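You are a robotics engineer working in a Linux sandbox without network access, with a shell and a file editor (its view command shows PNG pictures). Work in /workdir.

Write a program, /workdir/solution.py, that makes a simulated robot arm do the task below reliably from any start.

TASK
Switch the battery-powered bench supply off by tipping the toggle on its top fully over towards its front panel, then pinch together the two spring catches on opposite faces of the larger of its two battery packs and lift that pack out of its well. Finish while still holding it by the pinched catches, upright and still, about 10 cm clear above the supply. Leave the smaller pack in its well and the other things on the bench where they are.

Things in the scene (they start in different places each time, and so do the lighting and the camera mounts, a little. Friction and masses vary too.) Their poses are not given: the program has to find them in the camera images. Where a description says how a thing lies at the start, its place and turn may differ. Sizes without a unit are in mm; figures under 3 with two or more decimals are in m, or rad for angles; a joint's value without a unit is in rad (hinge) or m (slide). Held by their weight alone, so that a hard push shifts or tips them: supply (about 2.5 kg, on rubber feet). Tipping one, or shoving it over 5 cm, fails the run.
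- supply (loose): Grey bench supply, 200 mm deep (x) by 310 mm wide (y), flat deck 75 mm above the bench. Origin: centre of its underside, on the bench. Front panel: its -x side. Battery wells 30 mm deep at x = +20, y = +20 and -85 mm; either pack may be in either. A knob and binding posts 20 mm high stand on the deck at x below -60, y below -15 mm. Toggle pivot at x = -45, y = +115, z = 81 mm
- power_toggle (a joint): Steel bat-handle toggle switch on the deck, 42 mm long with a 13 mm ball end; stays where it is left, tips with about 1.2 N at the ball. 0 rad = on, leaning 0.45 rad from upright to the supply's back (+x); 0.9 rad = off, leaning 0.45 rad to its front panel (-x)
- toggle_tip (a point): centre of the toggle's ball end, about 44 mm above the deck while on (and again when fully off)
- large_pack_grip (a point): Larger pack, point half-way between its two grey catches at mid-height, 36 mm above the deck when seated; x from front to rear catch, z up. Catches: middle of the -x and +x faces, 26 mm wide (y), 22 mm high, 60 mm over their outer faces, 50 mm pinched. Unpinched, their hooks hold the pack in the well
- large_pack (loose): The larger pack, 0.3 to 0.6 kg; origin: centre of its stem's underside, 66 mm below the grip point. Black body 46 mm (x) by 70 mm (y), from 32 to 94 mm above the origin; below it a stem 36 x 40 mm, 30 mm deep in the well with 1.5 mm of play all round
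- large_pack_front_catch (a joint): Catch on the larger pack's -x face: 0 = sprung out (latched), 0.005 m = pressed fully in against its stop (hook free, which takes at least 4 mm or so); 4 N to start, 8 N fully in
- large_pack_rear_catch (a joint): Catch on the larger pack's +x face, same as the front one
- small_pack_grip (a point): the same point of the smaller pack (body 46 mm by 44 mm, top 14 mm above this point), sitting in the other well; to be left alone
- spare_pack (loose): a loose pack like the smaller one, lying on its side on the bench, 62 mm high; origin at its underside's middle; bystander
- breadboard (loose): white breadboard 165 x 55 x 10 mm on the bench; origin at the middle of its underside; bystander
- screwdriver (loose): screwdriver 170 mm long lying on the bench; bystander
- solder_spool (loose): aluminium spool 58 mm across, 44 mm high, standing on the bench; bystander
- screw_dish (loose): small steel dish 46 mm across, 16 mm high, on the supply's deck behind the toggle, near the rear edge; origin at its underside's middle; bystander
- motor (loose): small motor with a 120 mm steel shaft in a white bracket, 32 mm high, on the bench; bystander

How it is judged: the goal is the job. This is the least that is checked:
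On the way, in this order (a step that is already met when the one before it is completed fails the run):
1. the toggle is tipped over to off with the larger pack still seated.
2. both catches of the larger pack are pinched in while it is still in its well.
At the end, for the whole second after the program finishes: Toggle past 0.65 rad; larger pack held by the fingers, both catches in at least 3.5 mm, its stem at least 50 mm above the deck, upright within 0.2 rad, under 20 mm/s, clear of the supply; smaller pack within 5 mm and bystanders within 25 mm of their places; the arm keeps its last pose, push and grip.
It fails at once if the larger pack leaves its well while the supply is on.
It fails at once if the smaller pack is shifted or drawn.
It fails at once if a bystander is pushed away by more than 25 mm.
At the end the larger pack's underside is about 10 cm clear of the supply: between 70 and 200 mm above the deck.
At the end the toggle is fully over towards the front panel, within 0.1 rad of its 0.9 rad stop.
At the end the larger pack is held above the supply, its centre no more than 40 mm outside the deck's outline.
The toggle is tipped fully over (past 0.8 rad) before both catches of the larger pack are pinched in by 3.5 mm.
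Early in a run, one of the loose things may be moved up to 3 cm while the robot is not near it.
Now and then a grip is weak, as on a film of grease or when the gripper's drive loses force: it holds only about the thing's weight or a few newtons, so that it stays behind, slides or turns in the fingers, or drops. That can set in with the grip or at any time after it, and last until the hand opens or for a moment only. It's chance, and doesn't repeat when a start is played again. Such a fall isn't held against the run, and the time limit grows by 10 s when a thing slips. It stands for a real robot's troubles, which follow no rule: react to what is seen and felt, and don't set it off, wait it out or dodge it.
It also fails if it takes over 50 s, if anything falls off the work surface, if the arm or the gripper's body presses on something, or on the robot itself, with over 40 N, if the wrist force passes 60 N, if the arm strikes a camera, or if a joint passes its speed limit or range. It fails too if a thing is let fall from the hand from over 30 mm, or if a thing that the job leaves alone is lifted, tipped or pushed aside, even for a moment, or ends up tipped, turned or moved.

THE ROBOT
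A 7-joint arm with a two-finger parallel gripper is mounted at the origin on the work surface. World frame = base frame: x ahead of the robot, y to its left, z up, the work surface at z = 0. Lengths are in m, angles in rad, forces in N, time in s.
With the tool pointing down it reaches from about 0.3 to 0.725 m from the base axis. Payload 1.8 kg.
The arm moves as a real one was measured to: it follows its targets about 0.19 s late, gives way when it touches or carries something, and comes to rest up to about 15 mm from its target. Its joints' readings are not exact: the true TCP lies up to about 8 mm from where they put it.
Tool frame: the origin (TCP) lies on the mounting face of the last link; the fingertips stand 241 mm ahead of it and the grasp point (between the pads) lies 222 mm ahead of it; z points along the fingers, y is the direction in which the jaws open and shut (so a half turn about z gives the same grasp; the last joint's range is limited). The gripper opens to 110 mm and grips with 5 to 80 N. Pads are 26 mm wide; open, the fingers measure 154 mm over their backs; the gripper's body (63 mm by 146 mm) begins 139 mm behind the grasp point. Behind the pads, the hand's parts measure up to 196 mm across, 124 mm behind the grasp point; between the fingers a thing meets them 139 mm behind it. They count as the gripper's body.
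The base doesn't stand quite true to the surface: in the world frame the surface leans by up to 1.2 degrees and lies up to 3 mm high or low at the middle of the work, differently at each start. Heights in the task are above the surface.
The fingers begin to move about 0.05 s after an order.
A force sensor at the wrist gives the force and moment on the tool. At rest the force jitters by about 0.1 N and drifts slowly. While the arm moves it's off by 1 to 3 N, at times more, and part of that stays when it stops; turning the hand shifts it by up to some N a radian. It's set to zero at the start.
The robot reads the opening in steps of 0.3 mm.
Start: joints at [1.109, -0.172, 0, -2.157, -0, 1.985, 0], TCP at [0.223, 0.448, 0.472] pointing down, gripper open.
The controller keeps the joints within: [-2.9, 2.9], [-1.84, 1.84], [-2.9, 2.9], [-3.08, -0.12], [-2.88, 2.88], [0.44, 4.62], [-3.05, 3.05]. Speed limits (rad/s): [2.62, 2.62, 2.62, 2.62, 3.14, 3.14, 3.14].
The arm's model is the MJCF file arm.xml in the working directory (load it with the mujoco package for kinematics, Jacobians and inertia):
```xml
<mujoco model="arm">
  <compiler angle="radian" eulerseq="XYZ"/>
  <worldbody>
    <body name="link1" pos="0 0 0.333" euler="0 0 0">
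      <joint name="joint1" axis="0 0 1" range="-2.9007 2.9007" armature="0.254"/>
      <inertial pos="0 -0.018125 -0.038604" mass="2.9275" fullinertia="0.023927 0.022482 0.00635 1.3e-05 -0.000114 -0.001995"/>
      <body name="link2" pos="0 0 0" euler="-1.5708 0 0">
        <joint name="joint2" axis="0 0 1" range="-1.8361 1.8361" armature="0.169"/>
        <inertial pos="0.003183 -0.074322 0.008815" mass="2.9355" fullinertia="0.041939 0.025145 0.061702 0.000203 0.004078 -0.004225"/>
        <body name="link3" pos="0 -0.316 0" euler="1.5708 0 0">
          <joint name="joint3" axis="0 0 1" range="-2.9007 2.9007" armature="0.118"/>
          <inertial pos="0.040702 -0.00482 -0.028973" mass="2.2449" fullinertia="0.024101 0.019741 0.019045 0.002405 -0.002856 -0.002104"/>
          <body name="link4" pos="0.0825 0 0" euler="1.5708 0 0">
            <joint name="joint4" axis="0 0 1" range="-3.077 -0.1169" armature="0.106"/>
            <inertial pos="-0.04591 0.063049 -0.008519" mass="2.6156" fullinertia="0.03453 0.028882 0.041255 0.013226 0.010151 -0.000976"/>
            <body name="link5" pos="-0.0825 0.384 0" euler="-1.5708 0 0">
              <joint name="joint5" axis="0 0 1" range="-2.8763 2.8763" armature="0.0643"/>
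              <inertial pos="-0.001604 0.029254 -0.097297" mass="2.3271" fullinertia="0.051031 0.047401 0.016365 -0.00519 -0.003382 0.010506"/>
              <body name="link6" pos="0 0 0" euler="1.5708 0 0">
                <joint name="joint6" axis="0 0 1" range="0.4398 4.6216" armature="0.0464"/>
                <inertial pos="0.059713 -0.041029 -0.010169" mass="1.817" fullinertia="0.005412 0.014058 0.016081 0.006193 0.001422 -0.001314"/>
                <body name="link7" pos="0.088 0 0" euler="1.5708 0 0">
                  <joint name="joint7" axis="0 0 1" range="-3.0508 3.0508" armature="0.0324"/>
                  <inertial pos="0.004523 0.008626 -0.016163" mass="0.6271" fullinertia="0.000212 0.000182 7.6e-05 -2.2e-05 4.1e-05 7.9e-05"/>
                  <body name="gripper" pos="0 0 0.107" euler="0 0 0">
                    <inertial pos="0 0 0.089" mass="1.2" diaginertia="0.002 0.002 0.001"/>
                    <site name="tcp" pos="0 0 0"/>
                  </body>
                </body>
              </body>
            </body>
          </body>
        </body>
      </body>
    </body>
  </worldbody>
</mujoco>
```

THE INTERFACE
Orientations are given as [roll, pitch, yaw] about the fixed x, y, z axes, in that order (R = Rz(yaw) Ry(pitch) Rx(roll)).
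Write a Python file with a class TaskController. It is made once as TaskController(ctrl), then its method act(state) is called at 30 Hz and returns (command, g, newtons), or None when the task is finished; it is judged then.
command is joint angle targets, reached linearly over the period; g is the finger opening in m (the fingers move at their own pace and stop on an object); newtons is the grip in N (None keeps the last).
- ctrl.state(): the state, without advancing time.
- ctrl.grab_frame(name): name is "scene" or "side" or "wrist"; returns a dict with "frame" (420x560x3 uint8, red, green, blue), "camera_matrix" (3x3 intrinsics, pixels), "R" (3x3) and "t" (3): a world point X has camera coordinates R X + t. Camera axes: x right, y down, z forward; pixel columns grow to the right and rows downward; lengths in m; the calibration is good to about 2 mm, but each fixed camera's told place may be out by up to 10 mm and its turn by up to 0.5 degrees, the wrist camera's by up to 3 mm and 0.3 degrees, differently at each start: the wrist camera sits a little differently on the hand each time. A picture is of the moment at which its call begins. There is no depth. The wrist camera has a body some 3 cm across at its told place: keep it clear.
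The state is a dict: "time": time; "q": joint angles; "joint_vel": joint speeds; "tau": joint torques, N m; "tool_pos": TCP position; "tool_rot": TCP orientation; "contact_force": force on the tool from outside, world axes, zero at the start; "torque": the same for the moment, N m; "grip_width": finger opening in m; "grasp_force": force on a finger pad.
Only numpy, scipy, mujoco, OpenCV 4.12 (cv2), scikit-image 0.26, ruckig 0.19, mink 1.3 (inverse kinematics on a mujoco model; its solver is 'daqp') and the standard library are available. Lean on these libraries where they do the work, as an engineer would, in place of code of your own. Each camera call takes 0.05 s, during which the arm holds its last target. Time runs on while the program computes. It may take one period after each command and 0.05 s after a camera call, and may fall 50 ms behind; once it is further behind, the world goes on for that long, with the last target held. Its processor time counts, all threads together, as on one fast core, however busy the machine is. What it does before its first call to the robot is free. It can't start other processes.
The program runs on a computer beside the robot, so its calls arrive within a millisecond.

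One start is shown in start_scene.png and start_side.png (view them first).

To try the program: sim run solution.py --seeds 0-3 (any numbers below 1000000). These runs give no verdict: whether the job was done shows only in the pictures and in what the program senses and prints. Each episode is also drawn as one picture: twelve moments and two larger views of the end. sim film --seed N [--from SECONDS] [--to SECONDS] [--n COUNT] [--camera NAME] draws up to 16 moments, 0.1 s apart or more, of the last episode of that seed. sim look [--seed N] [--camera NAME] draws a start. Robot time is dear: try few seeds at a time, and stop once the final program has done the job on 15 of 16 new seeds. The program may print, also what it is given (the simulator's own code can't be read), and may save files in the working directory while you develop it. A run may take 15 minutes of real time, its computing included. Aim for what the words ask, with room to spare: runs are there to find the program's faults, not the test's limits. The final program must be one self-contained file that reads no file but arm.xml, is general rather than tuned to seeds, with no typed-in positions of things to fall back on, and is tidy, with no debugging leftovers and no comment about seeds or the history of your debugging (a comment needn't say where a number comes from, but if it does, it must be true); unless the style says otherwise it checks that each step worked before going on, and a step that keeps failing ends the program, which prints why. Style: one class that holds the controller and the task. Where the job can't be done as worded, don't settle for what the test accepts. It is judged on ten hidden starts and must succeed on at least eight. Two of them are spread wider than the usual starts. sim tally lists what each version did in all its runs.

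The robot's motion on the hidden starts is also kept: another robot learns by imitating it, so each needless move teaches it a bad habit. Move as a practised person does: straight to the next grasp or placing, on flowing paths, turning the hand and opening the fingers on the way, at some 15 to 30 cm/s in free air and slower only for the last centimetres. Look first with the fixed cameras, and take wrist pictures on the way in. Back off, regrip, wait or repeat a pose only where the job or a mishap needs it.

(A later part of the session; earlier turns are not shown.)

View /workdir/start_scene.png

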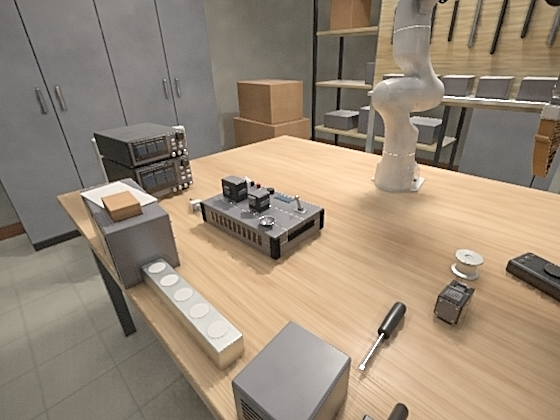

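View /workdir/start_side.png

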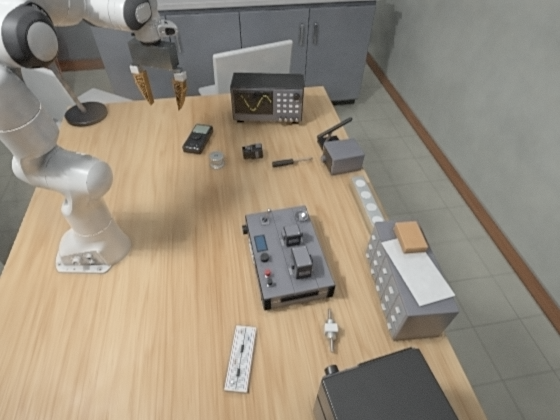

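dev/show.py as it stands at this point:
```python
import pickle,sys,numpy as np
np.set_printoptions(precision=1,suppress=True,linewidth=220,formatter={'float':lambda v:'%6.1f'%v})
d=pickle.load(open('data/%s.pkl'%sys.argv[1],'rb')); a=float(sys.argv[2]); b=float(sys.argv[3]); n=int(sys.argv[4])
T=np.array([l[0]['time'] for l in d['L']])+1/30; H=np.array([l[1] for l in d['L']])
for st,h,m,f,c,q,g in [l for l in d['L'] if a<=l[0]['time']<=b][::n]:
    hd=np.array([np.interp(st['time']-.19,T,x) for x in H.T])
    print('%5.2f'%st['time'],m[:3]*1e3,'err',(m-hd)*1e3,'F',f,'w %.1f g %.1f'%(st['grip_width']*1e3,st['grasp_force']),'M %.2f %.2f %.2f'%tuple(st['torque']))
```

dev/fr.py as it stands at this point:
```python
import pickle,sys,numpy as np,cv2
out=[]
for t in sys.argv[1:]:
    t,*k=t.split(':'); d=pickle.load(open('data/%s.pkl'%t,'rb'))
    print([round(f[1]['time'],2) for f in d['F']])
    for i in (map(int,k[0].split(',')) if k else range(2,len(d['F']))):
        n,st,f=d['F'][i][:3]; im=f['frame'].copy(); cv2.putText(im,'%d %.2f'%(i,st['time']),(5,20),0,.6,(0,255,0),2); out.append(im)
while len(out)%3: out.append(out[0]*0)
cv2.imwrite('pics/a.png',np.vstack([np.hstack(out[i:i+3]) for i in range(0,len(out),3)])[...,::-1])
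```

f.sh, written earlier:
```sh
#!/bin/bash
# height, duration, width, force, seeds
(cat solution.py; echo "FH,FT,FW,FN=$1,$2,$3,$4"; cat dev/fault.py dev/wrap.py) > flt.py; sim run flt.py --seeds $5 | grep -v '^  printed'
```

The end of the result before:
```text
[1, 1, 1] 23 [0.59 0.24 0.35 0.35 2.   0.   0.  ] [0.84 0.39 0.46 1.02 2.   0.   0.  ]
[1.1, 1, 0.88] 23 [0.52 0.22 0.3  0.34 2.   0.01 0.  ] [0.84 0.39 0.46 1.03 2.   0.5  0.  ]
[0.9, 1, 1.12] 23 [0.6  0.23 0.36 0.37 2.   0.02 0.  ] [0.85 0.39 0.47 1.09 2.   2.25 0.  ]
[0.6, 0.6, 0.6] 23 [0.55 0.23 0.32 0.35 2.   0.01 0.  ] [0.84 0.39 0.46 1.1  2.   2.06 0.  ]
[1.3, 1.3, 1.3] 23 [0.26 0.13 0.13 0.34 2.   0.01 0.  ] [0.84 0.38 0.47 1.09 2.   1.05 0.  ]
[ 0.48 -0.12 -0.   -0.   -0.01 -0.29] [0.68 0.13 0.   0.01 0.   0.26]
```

```bash
cd /workdir; dev/f.sh -1 99 .035 5 31 | grep -v drawn; dev/f.sh .03 .4 .064 5 32-33 | grep -v drawn
cat > dev/x1.py <<'E'

_B3=TaskController
class TaskController(_B3):
    fs=0
    def fake(s,st):
        return dict(st,grip_width=.0454,grasp_force=35.) if s.fs==1 and st['grip_width']>.044 and s._measured_hand()[2]<.15 else st
    def _pinching(s):
        k=s.state; s.state=s.fake(k); r=super()._pinching(); s.state=k; return r
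    def act(s,st):
        r=super().act(st)
        if r is None or s.hand is None: return r
        if s.fs==0 and r[1]==SHUT and s.hand[2]>.115: s.fs=1; print('FAULT',st['time'])
        if s.fs==1 and r[1]!=SHUT: s.fs=2
        return (r[0],.0585 if s._measured_hand()[2]<.139 else .044,5) if s.fs==1 else r
E
cat solution.py dev/x1.py dev/wrap.py > flt.py; sim run flt.py --seeds 34 | grep -v drawn
cat > dev/x2.py <<'E'

_B3=TaskController
class TaskController(_B3):
    def _survey(s):
        super()._survey(); a=(s.supply[1]*1e5)%6.283; o=np.array([.03*np.cos(a),.03*np.sin(a),0,0,0,.06]); print('offset',o)
        s.supply=s.supply+o; s.eased=s.eased+o
        if s.supply[0]*1e5%2<1: print('wrong well'); s.well=1-s.well; s.pack=np.r_[SEATED_GRIPS[s.well],0,0,0]
E
cat solution.py dev/x2.py dev/wrap.py > flt.py; sim run flt.py --seeds 35-38 | grep -v drawn
```

```text
seed 31: ran (12.88 s, 0.25 s of it while the program computed)
  peaks (forces smoothed over 0.04 s; joint_speed as a share of its limit): {'wrist_N': 6.87, 'joint_speed': 0.28}
    FAULT 7.05 [ 0.0179 -0.0858  0.109 ]
    Pack, try 1: the catches did not go in (opening 56 mm)
    The supply is off and the larger pack is held above it.
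    run_19448486973 end 11.58
1 run
seed 32: ran (12.67 s, 0.24 s of it while the program computed)
  peaks (forces smoothed over 0.04 s; joint_speed as a share of its limit): {'wrist_N': 7.4, 'joint_speed': 0.25}
    FAULT 7.44 [0.02   0.0204 0.1489]
    Pack, try 1: the pinch gave way (opening 60 mm)
    The supply is off and the larger pack is held above it.
    run_19467649450 end 11.38
seed 33: ran (14.59 s, 0.59 s of it while the program computed)
  peaks (forces smoothed over 0.04 s; joint_speed as a share of its limit): {'wrist_N': 7.98, 'joint_speed': 0.36}
    FAULT 7.01 [ 0.019  -0.0844  0.1492]
    Pack, try 1: the pinch gave way (opening 60 mm)
    Pack, try 2: the catches did not go in (opening 35 mm)
    Stopped: the larger pack is not standing on the supply; it may have toppled
    run_19466391396 end 13.05
2 run
seed 34: ran (14.39 s, 0.39 s of it while the program computed)
  peaks (forces smoothed over 0.04 s; joint_speed as a share of its limit): {'wrist_N': 9.23, 'joint_speed': 0.33}
  printed:
    FAULT 6.2333
    Pack, try 1: the pack slipped in the fingers
    Pack, try 2: the pack slipped in the fingers
    The supply is off and the larger pack is held above it.
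    run_19485475777 end 13.09
1 run
seed 35: ran (9.52 s, 0.07 s of it while the program computed)
  peaks (forces smoothed over 0.04 s; joint_speed as a share of its limit): {'wrist_N': 9.42, 'joint_speed': 0.36}
  printed:
    offset [0.024 0.018 0.    0.    0.    0.06 ]
    The supply is off and the larger pack is held above it.
    run_19499881542 end 8.22
seed 36: ran (11.89 s, 0.07 s of it while the program computed)
  peaks (forces smoothed over 0.04 s; joint_speed as a share of its limit): {'wrist_N': 7.05, 'joint_speed': 0.28}
  printed:
    offset [ 0.0144 -0.0263  0.      0.      0.      0.06  ]
    wrong well
    Pack, try 1: the wrist camera does not see the larger pack
    The supply is off and the larger pack is held above it.
    run_19501261276 end 10.59
seed 37: ran (12.35 s, 0.07 s of it while the program computed)
  peaks (forces smoothed over 0.04 s; joint_speed as a share of its limit): {'wrist_N': 6.9, 'joint_speed': 0.3}
  printed:
    offset [-0.0296  0.005   0.      0.      0.      0.06  ]
    wrong well
    Pack, try 1: the wrist camera does not see the larger pack
    The supply is off and the larger pack is held above it.
    run_19501470484 end 11.05
seed 38: ran (12.5 s, 0.08 s of it while the program computed)
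  peaks (forces smoothed over 0.04 s; joint_speed as a share of its limit): {'wrist_N': 7.48, 'joint_speed': 0.31}
  printed:
    offset [-0.0127 -0.0272  0.      0.      0.      0.06  ]
    wrong well
    Pack, try 1: the wrist camera does not see the larger pack
    The supply is off and the larger pack is held above it.
    run_19501735448 end 11.2
4 run
```

```bash
cd /workdir; python dev/show.py run_19485475777 6.1 11 4;  python dev/show.py run_19466391396 7 13 4; python dev/show.py run_19499881542 1.8 4 3; python dev/fr.py run_19466391396:-7,-6,-5,-4,-3,-1 run_19485475777:11,12,13,14,15,16
```

View /workdir/pics/a.png

```text
 6.10 [  19.4   21.5  108.9] err [  -0.6    1.5   -2.1    2.8    0.6   -1.4] F [   0.1   -0.0   -1.4] w 45.4 g 35.0 M -0.06 -0.05 -0.01
 6.28 [  19.4   21.5  109.0] err [  -0.6    1.5   -2.1    2.7    0.6   -1.3] F [   0.7   -0.1   -3.4] w 45.4 g 35.0 M 0.02 -0.19 -0.01
 6.42 [  18.9   21.3  110.4] err [  -1.1    1.3   -3.0    2.0    2.7   -0.8] F [   1.5   -0.1   -6.6] w 58.4 g 3.7 M -0.08 -0.53 -0.04
 6.60 [  19.3   21.3  120.7] err [  -0.6    0.9   -7.3    0.9    8.1   -0.4] F [   1.9    0.1   -8.6] w 58.7 g 3.8 M -0.08 -0.41 -0.00
 6.78 [  19.4   21.3  146.7] err [  -0.2    0.3   -7.0    0.0   11.5    0.0] F [  -0.1    0.4   -1.3] w 58.7 g 0.0 M -0.09 -0.02 -0.00
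 6.92 [  20.8   21.4  175.2] err [   1.3    0.1    1.5    0.8    1.2    0.2] F [   0.0    0.2    2.2] w 47.4 g 0.0 M -0.05 -0.07 -0.01
 7.05 [  21.0   21.3  188.0] err [   1.4    0.1   13.2    1.8  -10.5    0.3] F [  -0.4    0.2    1.3] w 46.0 g 0.0 M -0.07 0.05 0.00
 7.18 [  19.3   21.2  186.8] err [  -0.2   -0.0   12.1    1.5   -7.1    0.3] F [   0.2    0.2    0.2] w 83.2 g 0.0 M -0.06 -0.03 0.00
 7.32 [  15.4   20.9  180.8] err [  -4.1   -0.3    6.1    0.5    5.3    0.3] F [   0.2   -0.0   -0.9] w 89.7 g 0.0 M -0.07 0.02 -0.00
 7.50 [  14.1   20.8  177.1] err [  -5.4   -0.4    2.3   -0.1   12.6    0.3] F [   0.1    0.5   -0.4] w 90.0 g 0.0 M -0.06 -0.05 -0.01
 7.84 [  16.7   20.9  176.2] err [  -2.7    0.0    3.3   -5.8    3.5    0.3] F [   0.3    0.3    0.7] w 90.0 g 0.0 M -0.02 -0.06 0.00
 7.97 [  20.4   20.4  166.7] err [   1.2    0.3   -1.4   -3.1   -6.7    0.8] F [   0.8    1.0    0.8] w 90.0 g 0.0 M -0.05 -0.06 -0.01
 8.16 [  18.6   17.2  143.4] err [  -0.1   -1.9   -5.9   -2.3    3.5   -0.5] F [   0.0   -1.1   -0.1] w 90.0 g 0.0 M -0.28 0.02 -0.00
 8.34 [  19.6   18.1  124.2] err [   1.3   -1.6   -1.6   -0.3   -1.7   -0.8] F [   0.5    0.3   -0.7] w 90.0 g 0.0 M -0.17 -0.07 -0.01
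 8.47 [  18.7   18.3  114.2] err [   0.5   -2.1    0.3   -0.6   -2.3   -1.5] F [  -0.3    0.4   -0.2] w 90.0 g 0.0 M -0.23 -0.04 -0.00
 8.66 [  17.0   19.1  107.0] err [  -1.2   -1.7   -1.4   -1.3    0.4   -0.5] F [   0.0   -0.3   -0.8] w 90.0 g 0.0 M -0.24 -0.01 0.00
 8.79 [  17.1   20.5  106.1] err [  -1.1   -0.2   -2.2   -0.8    0.6    1.3] F [   0.2    0.5   -0.3] w 80.9 g 0.0 M -0.20 -0.05 -0.01
 8.93 [  19.2   20.8  106.8] err [   1.0    0.0   -1.5   -0.6   -5.5    1.4] F [   0.3   -0.1   -0.2] w 45.4 g 34.9 M -0.25 -0.18 -0.02
 9.11 [  19.1   20.8  106.8] err [   1.0    0.0   -1.5   -0.6   -5.4    1.4] F [   0.4   -0.1    0.4] w 45.4 g 34.9 M -0.23 -0.13 -0.02
 9.24 [  19.1   20.8  106.8] err [   1.0    0.0   -1.5   -0.6   -5.4    1.4] F [   0.6    0.2    0.6] w 45.4 g 35.0 M -0.23 -0.14 -0.02
 9.43 [  18.8   20.9  107.3] err [   0.6    0.1   -3.4   -0.4   -3.0    1.5] F [   2.2   -0.0   -5.7] w 45.4 g 35.0 M -0.33 -0.90 -0.08
 9.61 [  19.0   21.2  108.9] err [   0.7    0.4   -3.6    0.1    0.2    2.0] F [   1.3   -0.0   -4.6] w 45.4 g 35.0 M -0.34 -0.62 -0.06
 9.74 [  18.7   21.4  110.7] err [   0.5    0.6   -1.9    0.6    3.8    2.5] F [   0.2    0.2   -0.5] w 77.0 g 0.0 M -0.18 -0.05 0.00
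 9.88 [  19.7   21.6  114.6] err [   1.4    0.8    2.1    1.1    0.3    3.0] F [  -0.2    0.3    0.2] w 89.1 g 0.0 M -0.24 -0.05 -0.00
10.06 [  20.1   21.6  116.6] err [   1.8    0.9    4.1    1.3   -2.3    3.2] F [   0.3    0.1   -0.5] w 90.0 g 0.0 M -0.23 -0.04 -0.01
10.41 [  19.5   21.6  116.3] err [   0.9    0.2    4.2   13.5   -0.5   -0.1] F [  -0.1   -0.2    0.3] w 90.0 g 0.0 M -0.12 0.01 -0.01
10.59 [  17.0   21.5  111.6] err [  -2.3   -1.0    0.0   -3.3    8.4   -3.4] F [   0.0    0.3   -0.2] w 90.0 g 0.0 M -0.16 -0.03 -0.01
10.72 [  16.1   25.9  109.1] err [  -3.5    2.9   -2.1   -3.4   11.1   -0.6] F [   0.1    0.8   -0.2] w 90.0 g 0.0 M -0.02 -0.03 -0.00
10.86 [  17.6   26.0  109.7] err [  -2.0    3.0   -1.5   -2.4    7.1   -0.9] F [   0.3    0.0   -0.3] w 90.0 g 0.0 M -0.09 -0.06 -0.00
10.99 [  18.8   24.6  110.5] err [  -0.7    1.6   -0.7   -2.4    5.0   -3.6] F [   0.4    0.0   -0.0] w 70.2 g 0.0 M -0.12 -0.06 -0.01
 7.06 [  19.0  -84.4  149.2] err [  -0.7    0.7   -4.5    1.9   10.5   -3.2] F [  -0.0   -0.4   -6.1] w 45.4 g 35.0 M -0.01 -0.10 -0.01
 7.19 [  17.4  -82.8  172.9] err [  -2.2    2.3   -0.9    6.5    9.3   -3.6] F [  -0.3   -0.0   -0.7] w 62.0 g 0.0 M -0.07 0.05 0.00
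 7.33 [  19.9  -81.7  192.9] err [   0.3    3.3    5.7   10.0   -4.9   -2.6] F [  -0.3   -0.4    1.1] w 64.0 g 0.0 M -0.04 -0.04 0.00
 7.46 [  20.5  -81.6  198.9] err [   0.9    3.5   11.6   11.5  -10.5   -2.5] F [  -0.5   -0.1    0.5] w 85.7 g 0.0 M -0.04 0.02 0.00
 7.59 [  18.6  -82.0  196.3] err [  -1.0    3.1    9.1   10.0   -4.4   -2.3] F [  -0.2   -0.4   -0.2] w 89.7 g 0.0 M -0.04 0.02 0.00
 7.93 [  16.3  -82.5  190.4] err [  -3.2    2.6    3.2    7.1    7.1   -1.9] F [  -0.2   -0.3    0.0] w 90.0 g 0.0 M -0.04 -0.03 0.00
 8.07 [  17.2  -82.9  190.0] err [  -2.3    2.7    3.3   -0.9    3.4    0.6] F [  -0.3    0.7    0.6] w 90.0 g 0.0 M 0.07 -0.01 0.00
 8.20 [  19.8  -88.0  184.8] err [   0.4   -1.1   -0.5    3.3   -3.8    1.3] F [   0.1    0.9    0.1] w 90.0 g 0.0 M -0.01 -0.05 0.00
 8.33 [  18.5  -95.4  177.4] err [  -0.4   -4.6   -3.5    5.8    2.5   -1.3] F [  -0.1    0.3    0.1] w 90.0 g 0.0 M -0.25 -0.00 0.00
 8.47 [  17.5  -99.7  171.4] err [  -0.7   -3.2   -2.0    9.5    3.6   -0.4] F [   0.0    0.9    0.5] w 90.0 g 0.0 M -0.47 0.03 0.02
 8.65 [  18.6 -105.2  158.3] err [   1.6   -1.2   -0.6    7.6   -3.0    1.4] F [   0.6   -1.6   -1.0] w 90.0 g 0.0 M -0.81 0.08 0.00
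 8.83 [  16.5 -107.7  137.4] err [   0.7   -0.7   -2.1    5.2   -3.1   -0.4] F [  -0.7   -1.4    0.3] w 90.0 g 0.0 M -1.21 0.15 0.02
 8.97 [  15.2 -105.6  121.1] err [   0.2   -1.7   -2.4    5.7   -3.3   -0.2] F [   0.6   -2.1   -0.8] w 90.0 g 0.0 M -1.50 0.14 -0.01
 9.15 [  14.0  -98.1  108.6] err [  -0.5   -1.1   -0.9    8.4    1.5   -1.1] F [  -0.2   -1.3   -0.8] w 90.0 g 0.0 M -1.42 0.17 0.02
 9.28 [  14.7  -94.5  106.5] err [   0.2    0.8   -0.4    3.4   -1.2    3.6] F [  -0.5   -0.6   -0.2] w 90.0 g 0.0 M -1.31 0.15 0.01
 9.42 [  14.7  -93.3  106.1] err [   0.3    1.8   -0.6    1.5   -2.1    6.3] F [  -0.2   -0.6   -0.2] w 70.2 g 0.0 M -1.29 0.17 0.02
 9.55 [  14.6  -93.3  105.9] err [   0.1    1.8   -0.8    1.3   -2.0    6.0] F [  -0.0   -0.7   -0.2] w 37.8 g 0.0 M -1.32 0.16 0.00
 9.68 [  14.5  -93.4  105.9] err [   0.1    1.8   -0.8    1.3   -1.9    6.0] F [  -0.2   -0.5   -0.1] w 35.2 g 0.0 M -1.35 0.16 0.01
 9.82 [  14.6  -93.4  105.9] err [   0.1    1.8   -0.8    1.3   -2.0    6.0] F [  -0.1   -0.7   -0.3] w 35.0 g 0.0 M -1.33 0.16 0.02
 9.95 [  14.6  -93.4  105.9] err [   0.1    1.8   -0.8    1.3   -2.0    6.0] F [  -0.2   -0.8   -0.2] w 35.0 g 0.0 M -1.33 0.16 0.01
10.08 [  14.6  -93.4  105.9] err [   0.1    1.8   -0.8    1.3   -2.0    6.0] F [   0.1   -0.8   -0.0] w 35.0 g 0.0 M -1.33 0.15 0.02
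10.27 [  14.6  -93.5  105.9] err [   0.2    1.6   -0.8    1.3   -2.0    5.7] F [  -0.1   -0.6   -0.2] w 35.0 g 0.0 M -1.32 0.16 0.01
10.40 [  14.7  -93.8  105.9] err [   0.2    1.3   -0.8    1.3   -2.2    5.1] F [  -0.3   -0.7   -0.4] w 35.0 g 0.0 M -1.33 0.15 0.02
10.53 [  14.7  -94.1  105.9] err [   0.3    1.0   -0.8    1.4   -2.4    4.4] F [   0.1   -0.7   -0.3] w 44.0 g 0.0 M -1.32 0.16 0.02
10.67 [  14.8  -94.3  105.9] err [   0.3    0.9   -0.8    1.4   -2.5    4.2] F [  -0.0   -0.7   -0.4] w 84.3 g 0.0 M -1.34 0.16 0.01
10.80 [  14.8  -94.3  105.9] err [   0.3    0.9   -0.8    1.4   -2.5    4.1] F [   0.0   -0.4   -0.1] w 89.7 g 0.0 M -1.32 0.16 0.01
11.15 [  14.8  -94.5  105.9] err [   0.4    0.7   -0.8    1.4   -2.1    2.1] F [   0.1   -0.5   -0.2] w 90.0 g 0.0 M -1.33 0.16 0.01
11.28 [  14.8  -95.3  106.2] err [   0.3    1.1   -2.4    0.8    0.1   -3.2] F [  -0.1   -0.1   -1.6] w 90.0 g 0.0 M -1.31 0.16 0.01
11.42 [  15.4 -101.7  114.0] err [   0.8   -2.9    1.3   -2.9    3.2  -11.4] F [   0.4   -0.3   -1.5] w 90.0 g 0.0 M -1.40 0.17 0.01
11.55 [  16.8 -108.8  130.6] err [   1.9   -4.0    5.2   -3.7   -2.7  -10.1] F [   0.4   -1.2   -0.7] w 90.0 g 0.0 M -1.36 0.11 -0.02
11.68 [  15.8 -112.3  149.1] err [   0.7   -2.4    4.7   -5.6   -2.5   -7.9] F [  -0.7   -1.7   -0.3] w 90.0 g 0.0 M -1.25 0.15 0.01
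11.82 [  14.9 -111.8  166.5] err [  -0.3   -0.7    2.0   -9.6    0.7   -6.2] F [  -0.5   -0.9   -0.4] w 90.0 g 0.0 M -1.03 0.13 0.02
11.95 [  15.4 -108.8  184.4] err [   0.2    0.7    1.5  -12.8    0.1   -5.0] F [  -0.4   -1.3   -0.1] w 90.0 g 0.0 M -0.80 0.06 0.01
12.08 [  15.5 -104.9  202.3] err [   0.4    1.0    2.6  -12.7   -1.3   -4.7] F [  -0.6   -0.5    0.2] w 90.0 g 0.0 M -0.55 0.02 0.00
12.22 [  14.8 -101.5  217.6] err [  -0.0   -0.1    2.8  -10.8   -2.2   -5.5] F [  -0.1    0.2    0.6] w 90.0 g 0.0 M -0.31 0.02 0.00
12.35 [  14.4  -98.3  228.3] err [  -0.3   -1.2    2.1   -9.0   -3.0   -5.8] F [   0.1    0.1    0.9] w 90.0 g 0.0 M -0.10 -0.01 0.00
12.48 [  13.9  -95.7  234.5] err [  -0.7   -1.2    1.9   -6.6   -3.8   -5.0] F [   0.0    0.6    0.4] w 90.0 g 0.0 M 0.01 -0.01 0.00
12.62 [  13.9  -94.5  236.8] err [  -0.6   -1.0    2.0   -4.0   -3.8   -4.0] F [  -0.2    0.1    0.0] w 90.0 g 0.0 M 0.02 -0.00 0.01
12.75 [  14.4  -94.4  236.3] err [  -0.2   -0.9    1.3   -3.2   -2.6   -3.9] F [  -0.3   -0.2   -0.0] w 90.0 g 0.0 M -0.02 -0.03 0.00
12.88 [  14.4  -94.4  235.2] err [  -0.2   -0.9    0.2   -3.8   -0.4   -3.9] F [  -0.1    0.4    0.1] w 90.0 g 0.0 M 0.00 -0.02 -0.00
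 1.82 [ -67.7  222.6  220.4] err [   6.1    1.5   -2.3    1.1    1.0   60.5] F [   1.1    0.2    0.2] w 90.0 g 0.0 M -0.06 -0.02 -0.00
 1.93 [ -62.0  199.7  213.8] err [   6.6    3.1   -2.2    1.1    1.7   50.4] F [   0.2    1.6   -0.4] w 90.0 g 0.0 M 0.04 0.03 -0.01
 2.02 [ -57.7  177.5  206.0] err [   5.8    4.9   -1.3    1.4    0.8   39.5] F [   1.6   -0.0   -0.3] w 90.0 g 0.0 M -0.13 -0.11 -0.00
 2.17 [ -54.1  148.8  193.3] err [   4.5   -0.8   -2.6    2.6    1.6   25.3] F [   0.4   -1.7    0.1] w 90.0 g 0.0 M -0.19 -0.10 -0.01
 2.27 [ -52.8  133.1  182.0] err [   2.7   -2.0   -2.5    2.6    2.2   10.3] F [   0.6   -1.0    0.6] w 90.0 g 0.0 M -0.16 -0.07 -0.01
 2.42 [ -50.6  118.1  158.9] err [   1.5   -1.1   -2.4    5.3   -1.1    1.0] F [   1.3   -1.1   -0.5] w 90.0 g 0.0 M -0.19 -0.11 -0.00
 2.52 [ -50.7  115.5  144.9] err [   0.7   -0.5   -1.7    4.4   -0.2    1.8] F [   0.9    0.1   -0.7] w 90.0 g 0.0 M -0.09 -0.06 -0.00
 2.67 [ -51.6  113.0  129.4] err [  -0.4   -2.0   -2.5    4.8   -1.3   -1.1] F [   0.1    0.4   -0.8] w 90.0 g 0.0 M -0.06 -0.02 -0.00
 2.77 [ -52.4  112.9  125.4] err [  -1.1   -2.1   -2.8    3.9    0.6   -0.1] F [   0.2    0.3   -0.3] w 90.0 g 0.0 M -0.08 -0.02 -0.00
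 2.88 [ -52.5  113.2  124.8] err [  -1.3   -1.8   -2.3    2.7    1.3    0.7] F [   0.6   -0.1    0.2] w 90.0 g 0.0 M -0.07 -0.02 -0.01
 2.98 [ -52.4  114.1  124.8] err [  -1.2   -0.9   -2.2    1.7    1.2    1.3] F [   0.4    0.1    0.3] w 90.0 g 0.0 M -0.04 -0.03 -0.01
 3.08 [ -52.7  115.0  125.5] err [  -0.5    0.0   -1.5    1.1   -0.3    1.8] F [   0.9   -0.1   -0.0] w 90.0 g 0.0 M -0.02 -0.08 -0.02
 3.17 [ -55.3  115.4  126.8] err [   0.6    0.4   -0.2    0.9   -3.7    1.9] F [   0.8   -0.1    0.2] w 90.0 g 0.0 M -0.01 -0.09 -0.01
 3.27 [ -61.2  115.4  127.8] err [   1.0    0.4    0.8    0.8   -4.6    1.8] F [   0.1    0.3    0.2] w 90.0 g 0.0 M -0.04 -0.05 0.01
 3.38 [ -69.0  115.4  127.8] err [   0.1    0.4    0.8    0.7   -3.3    1.9] F [   1.9    0.0   -0.0] w 90.0 g 1.2 M 0.15 -0.66 -0.01
 3.48 [ -73.9  115.4  129.6] err [   2.2    0.4    2.6    0.6   -9.0    2.0] F [   2.6    0.0    1.0] w 90.0 g 0.9 M 0.17 -0.65 -0.01
 3.58 [ -79.3  115.5  130.8] err [   3.8    0.5    3.8    0.5  -13.7    1.9] F [   2.3    0.1    1.8] w 90.0 g 1.0 M 0.21 -0.72 0.00
 3.67 [ -86.3  115.5  130.6] err [   3.8    0.5    3.6    0.5  -14.3    1.9] F [   2.2   -0.3    1.3] w 90.0 g 0.9 M 0.15 -0.67 -0.00
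 3.77 [ -94.9  115.6  129.3] err [   2.2    0.6    2.3    0.5  -10.7    1.9] F [   2.7    0.5    1.8] w 90.0 g 1.5 M 0.26 -0.85 0.00
 3.88 [-101.7  115.7  128.6] err [   2.5    0.7    1.6    0.5  -11.5    1.9] F [   9.0    0.2   -1.8] w 90.0 g 4.9 M 0.91 -3.24 -0.01
 3.98 [-103.2  115.7  131.0] err [   7.7    0.7    4.0    0.4  -20.4    1.8] F [   6.8   -0.3   -0.1] w 90.0 g 3.0 M 0.57 -2.19 -0.01
[0.0, 0.05, 1.48, 1.73, 1.98, 2.23, 5.21, 5.46, 5.71, 6.26, 6.51, 6.76, 7.01, 7.69, 8.53, 8.78, 9.03, 10.18, 10.9, 13.05]
[0.0, 0.05, 1.6, 1.85, 2.1, 2.35, 4.93, 5.18, 5.43, 5.98, 6.23, 6.48, 6.73, 7.45, 7.72, 8.01, 8.26, 8.51, 8.99, 9.28, 9.53, 10.01, 10.26, 10.51, 11.16, 11.41, 11.66, 11.91, 12.16, 12.41, 12.66, 12.91]
```

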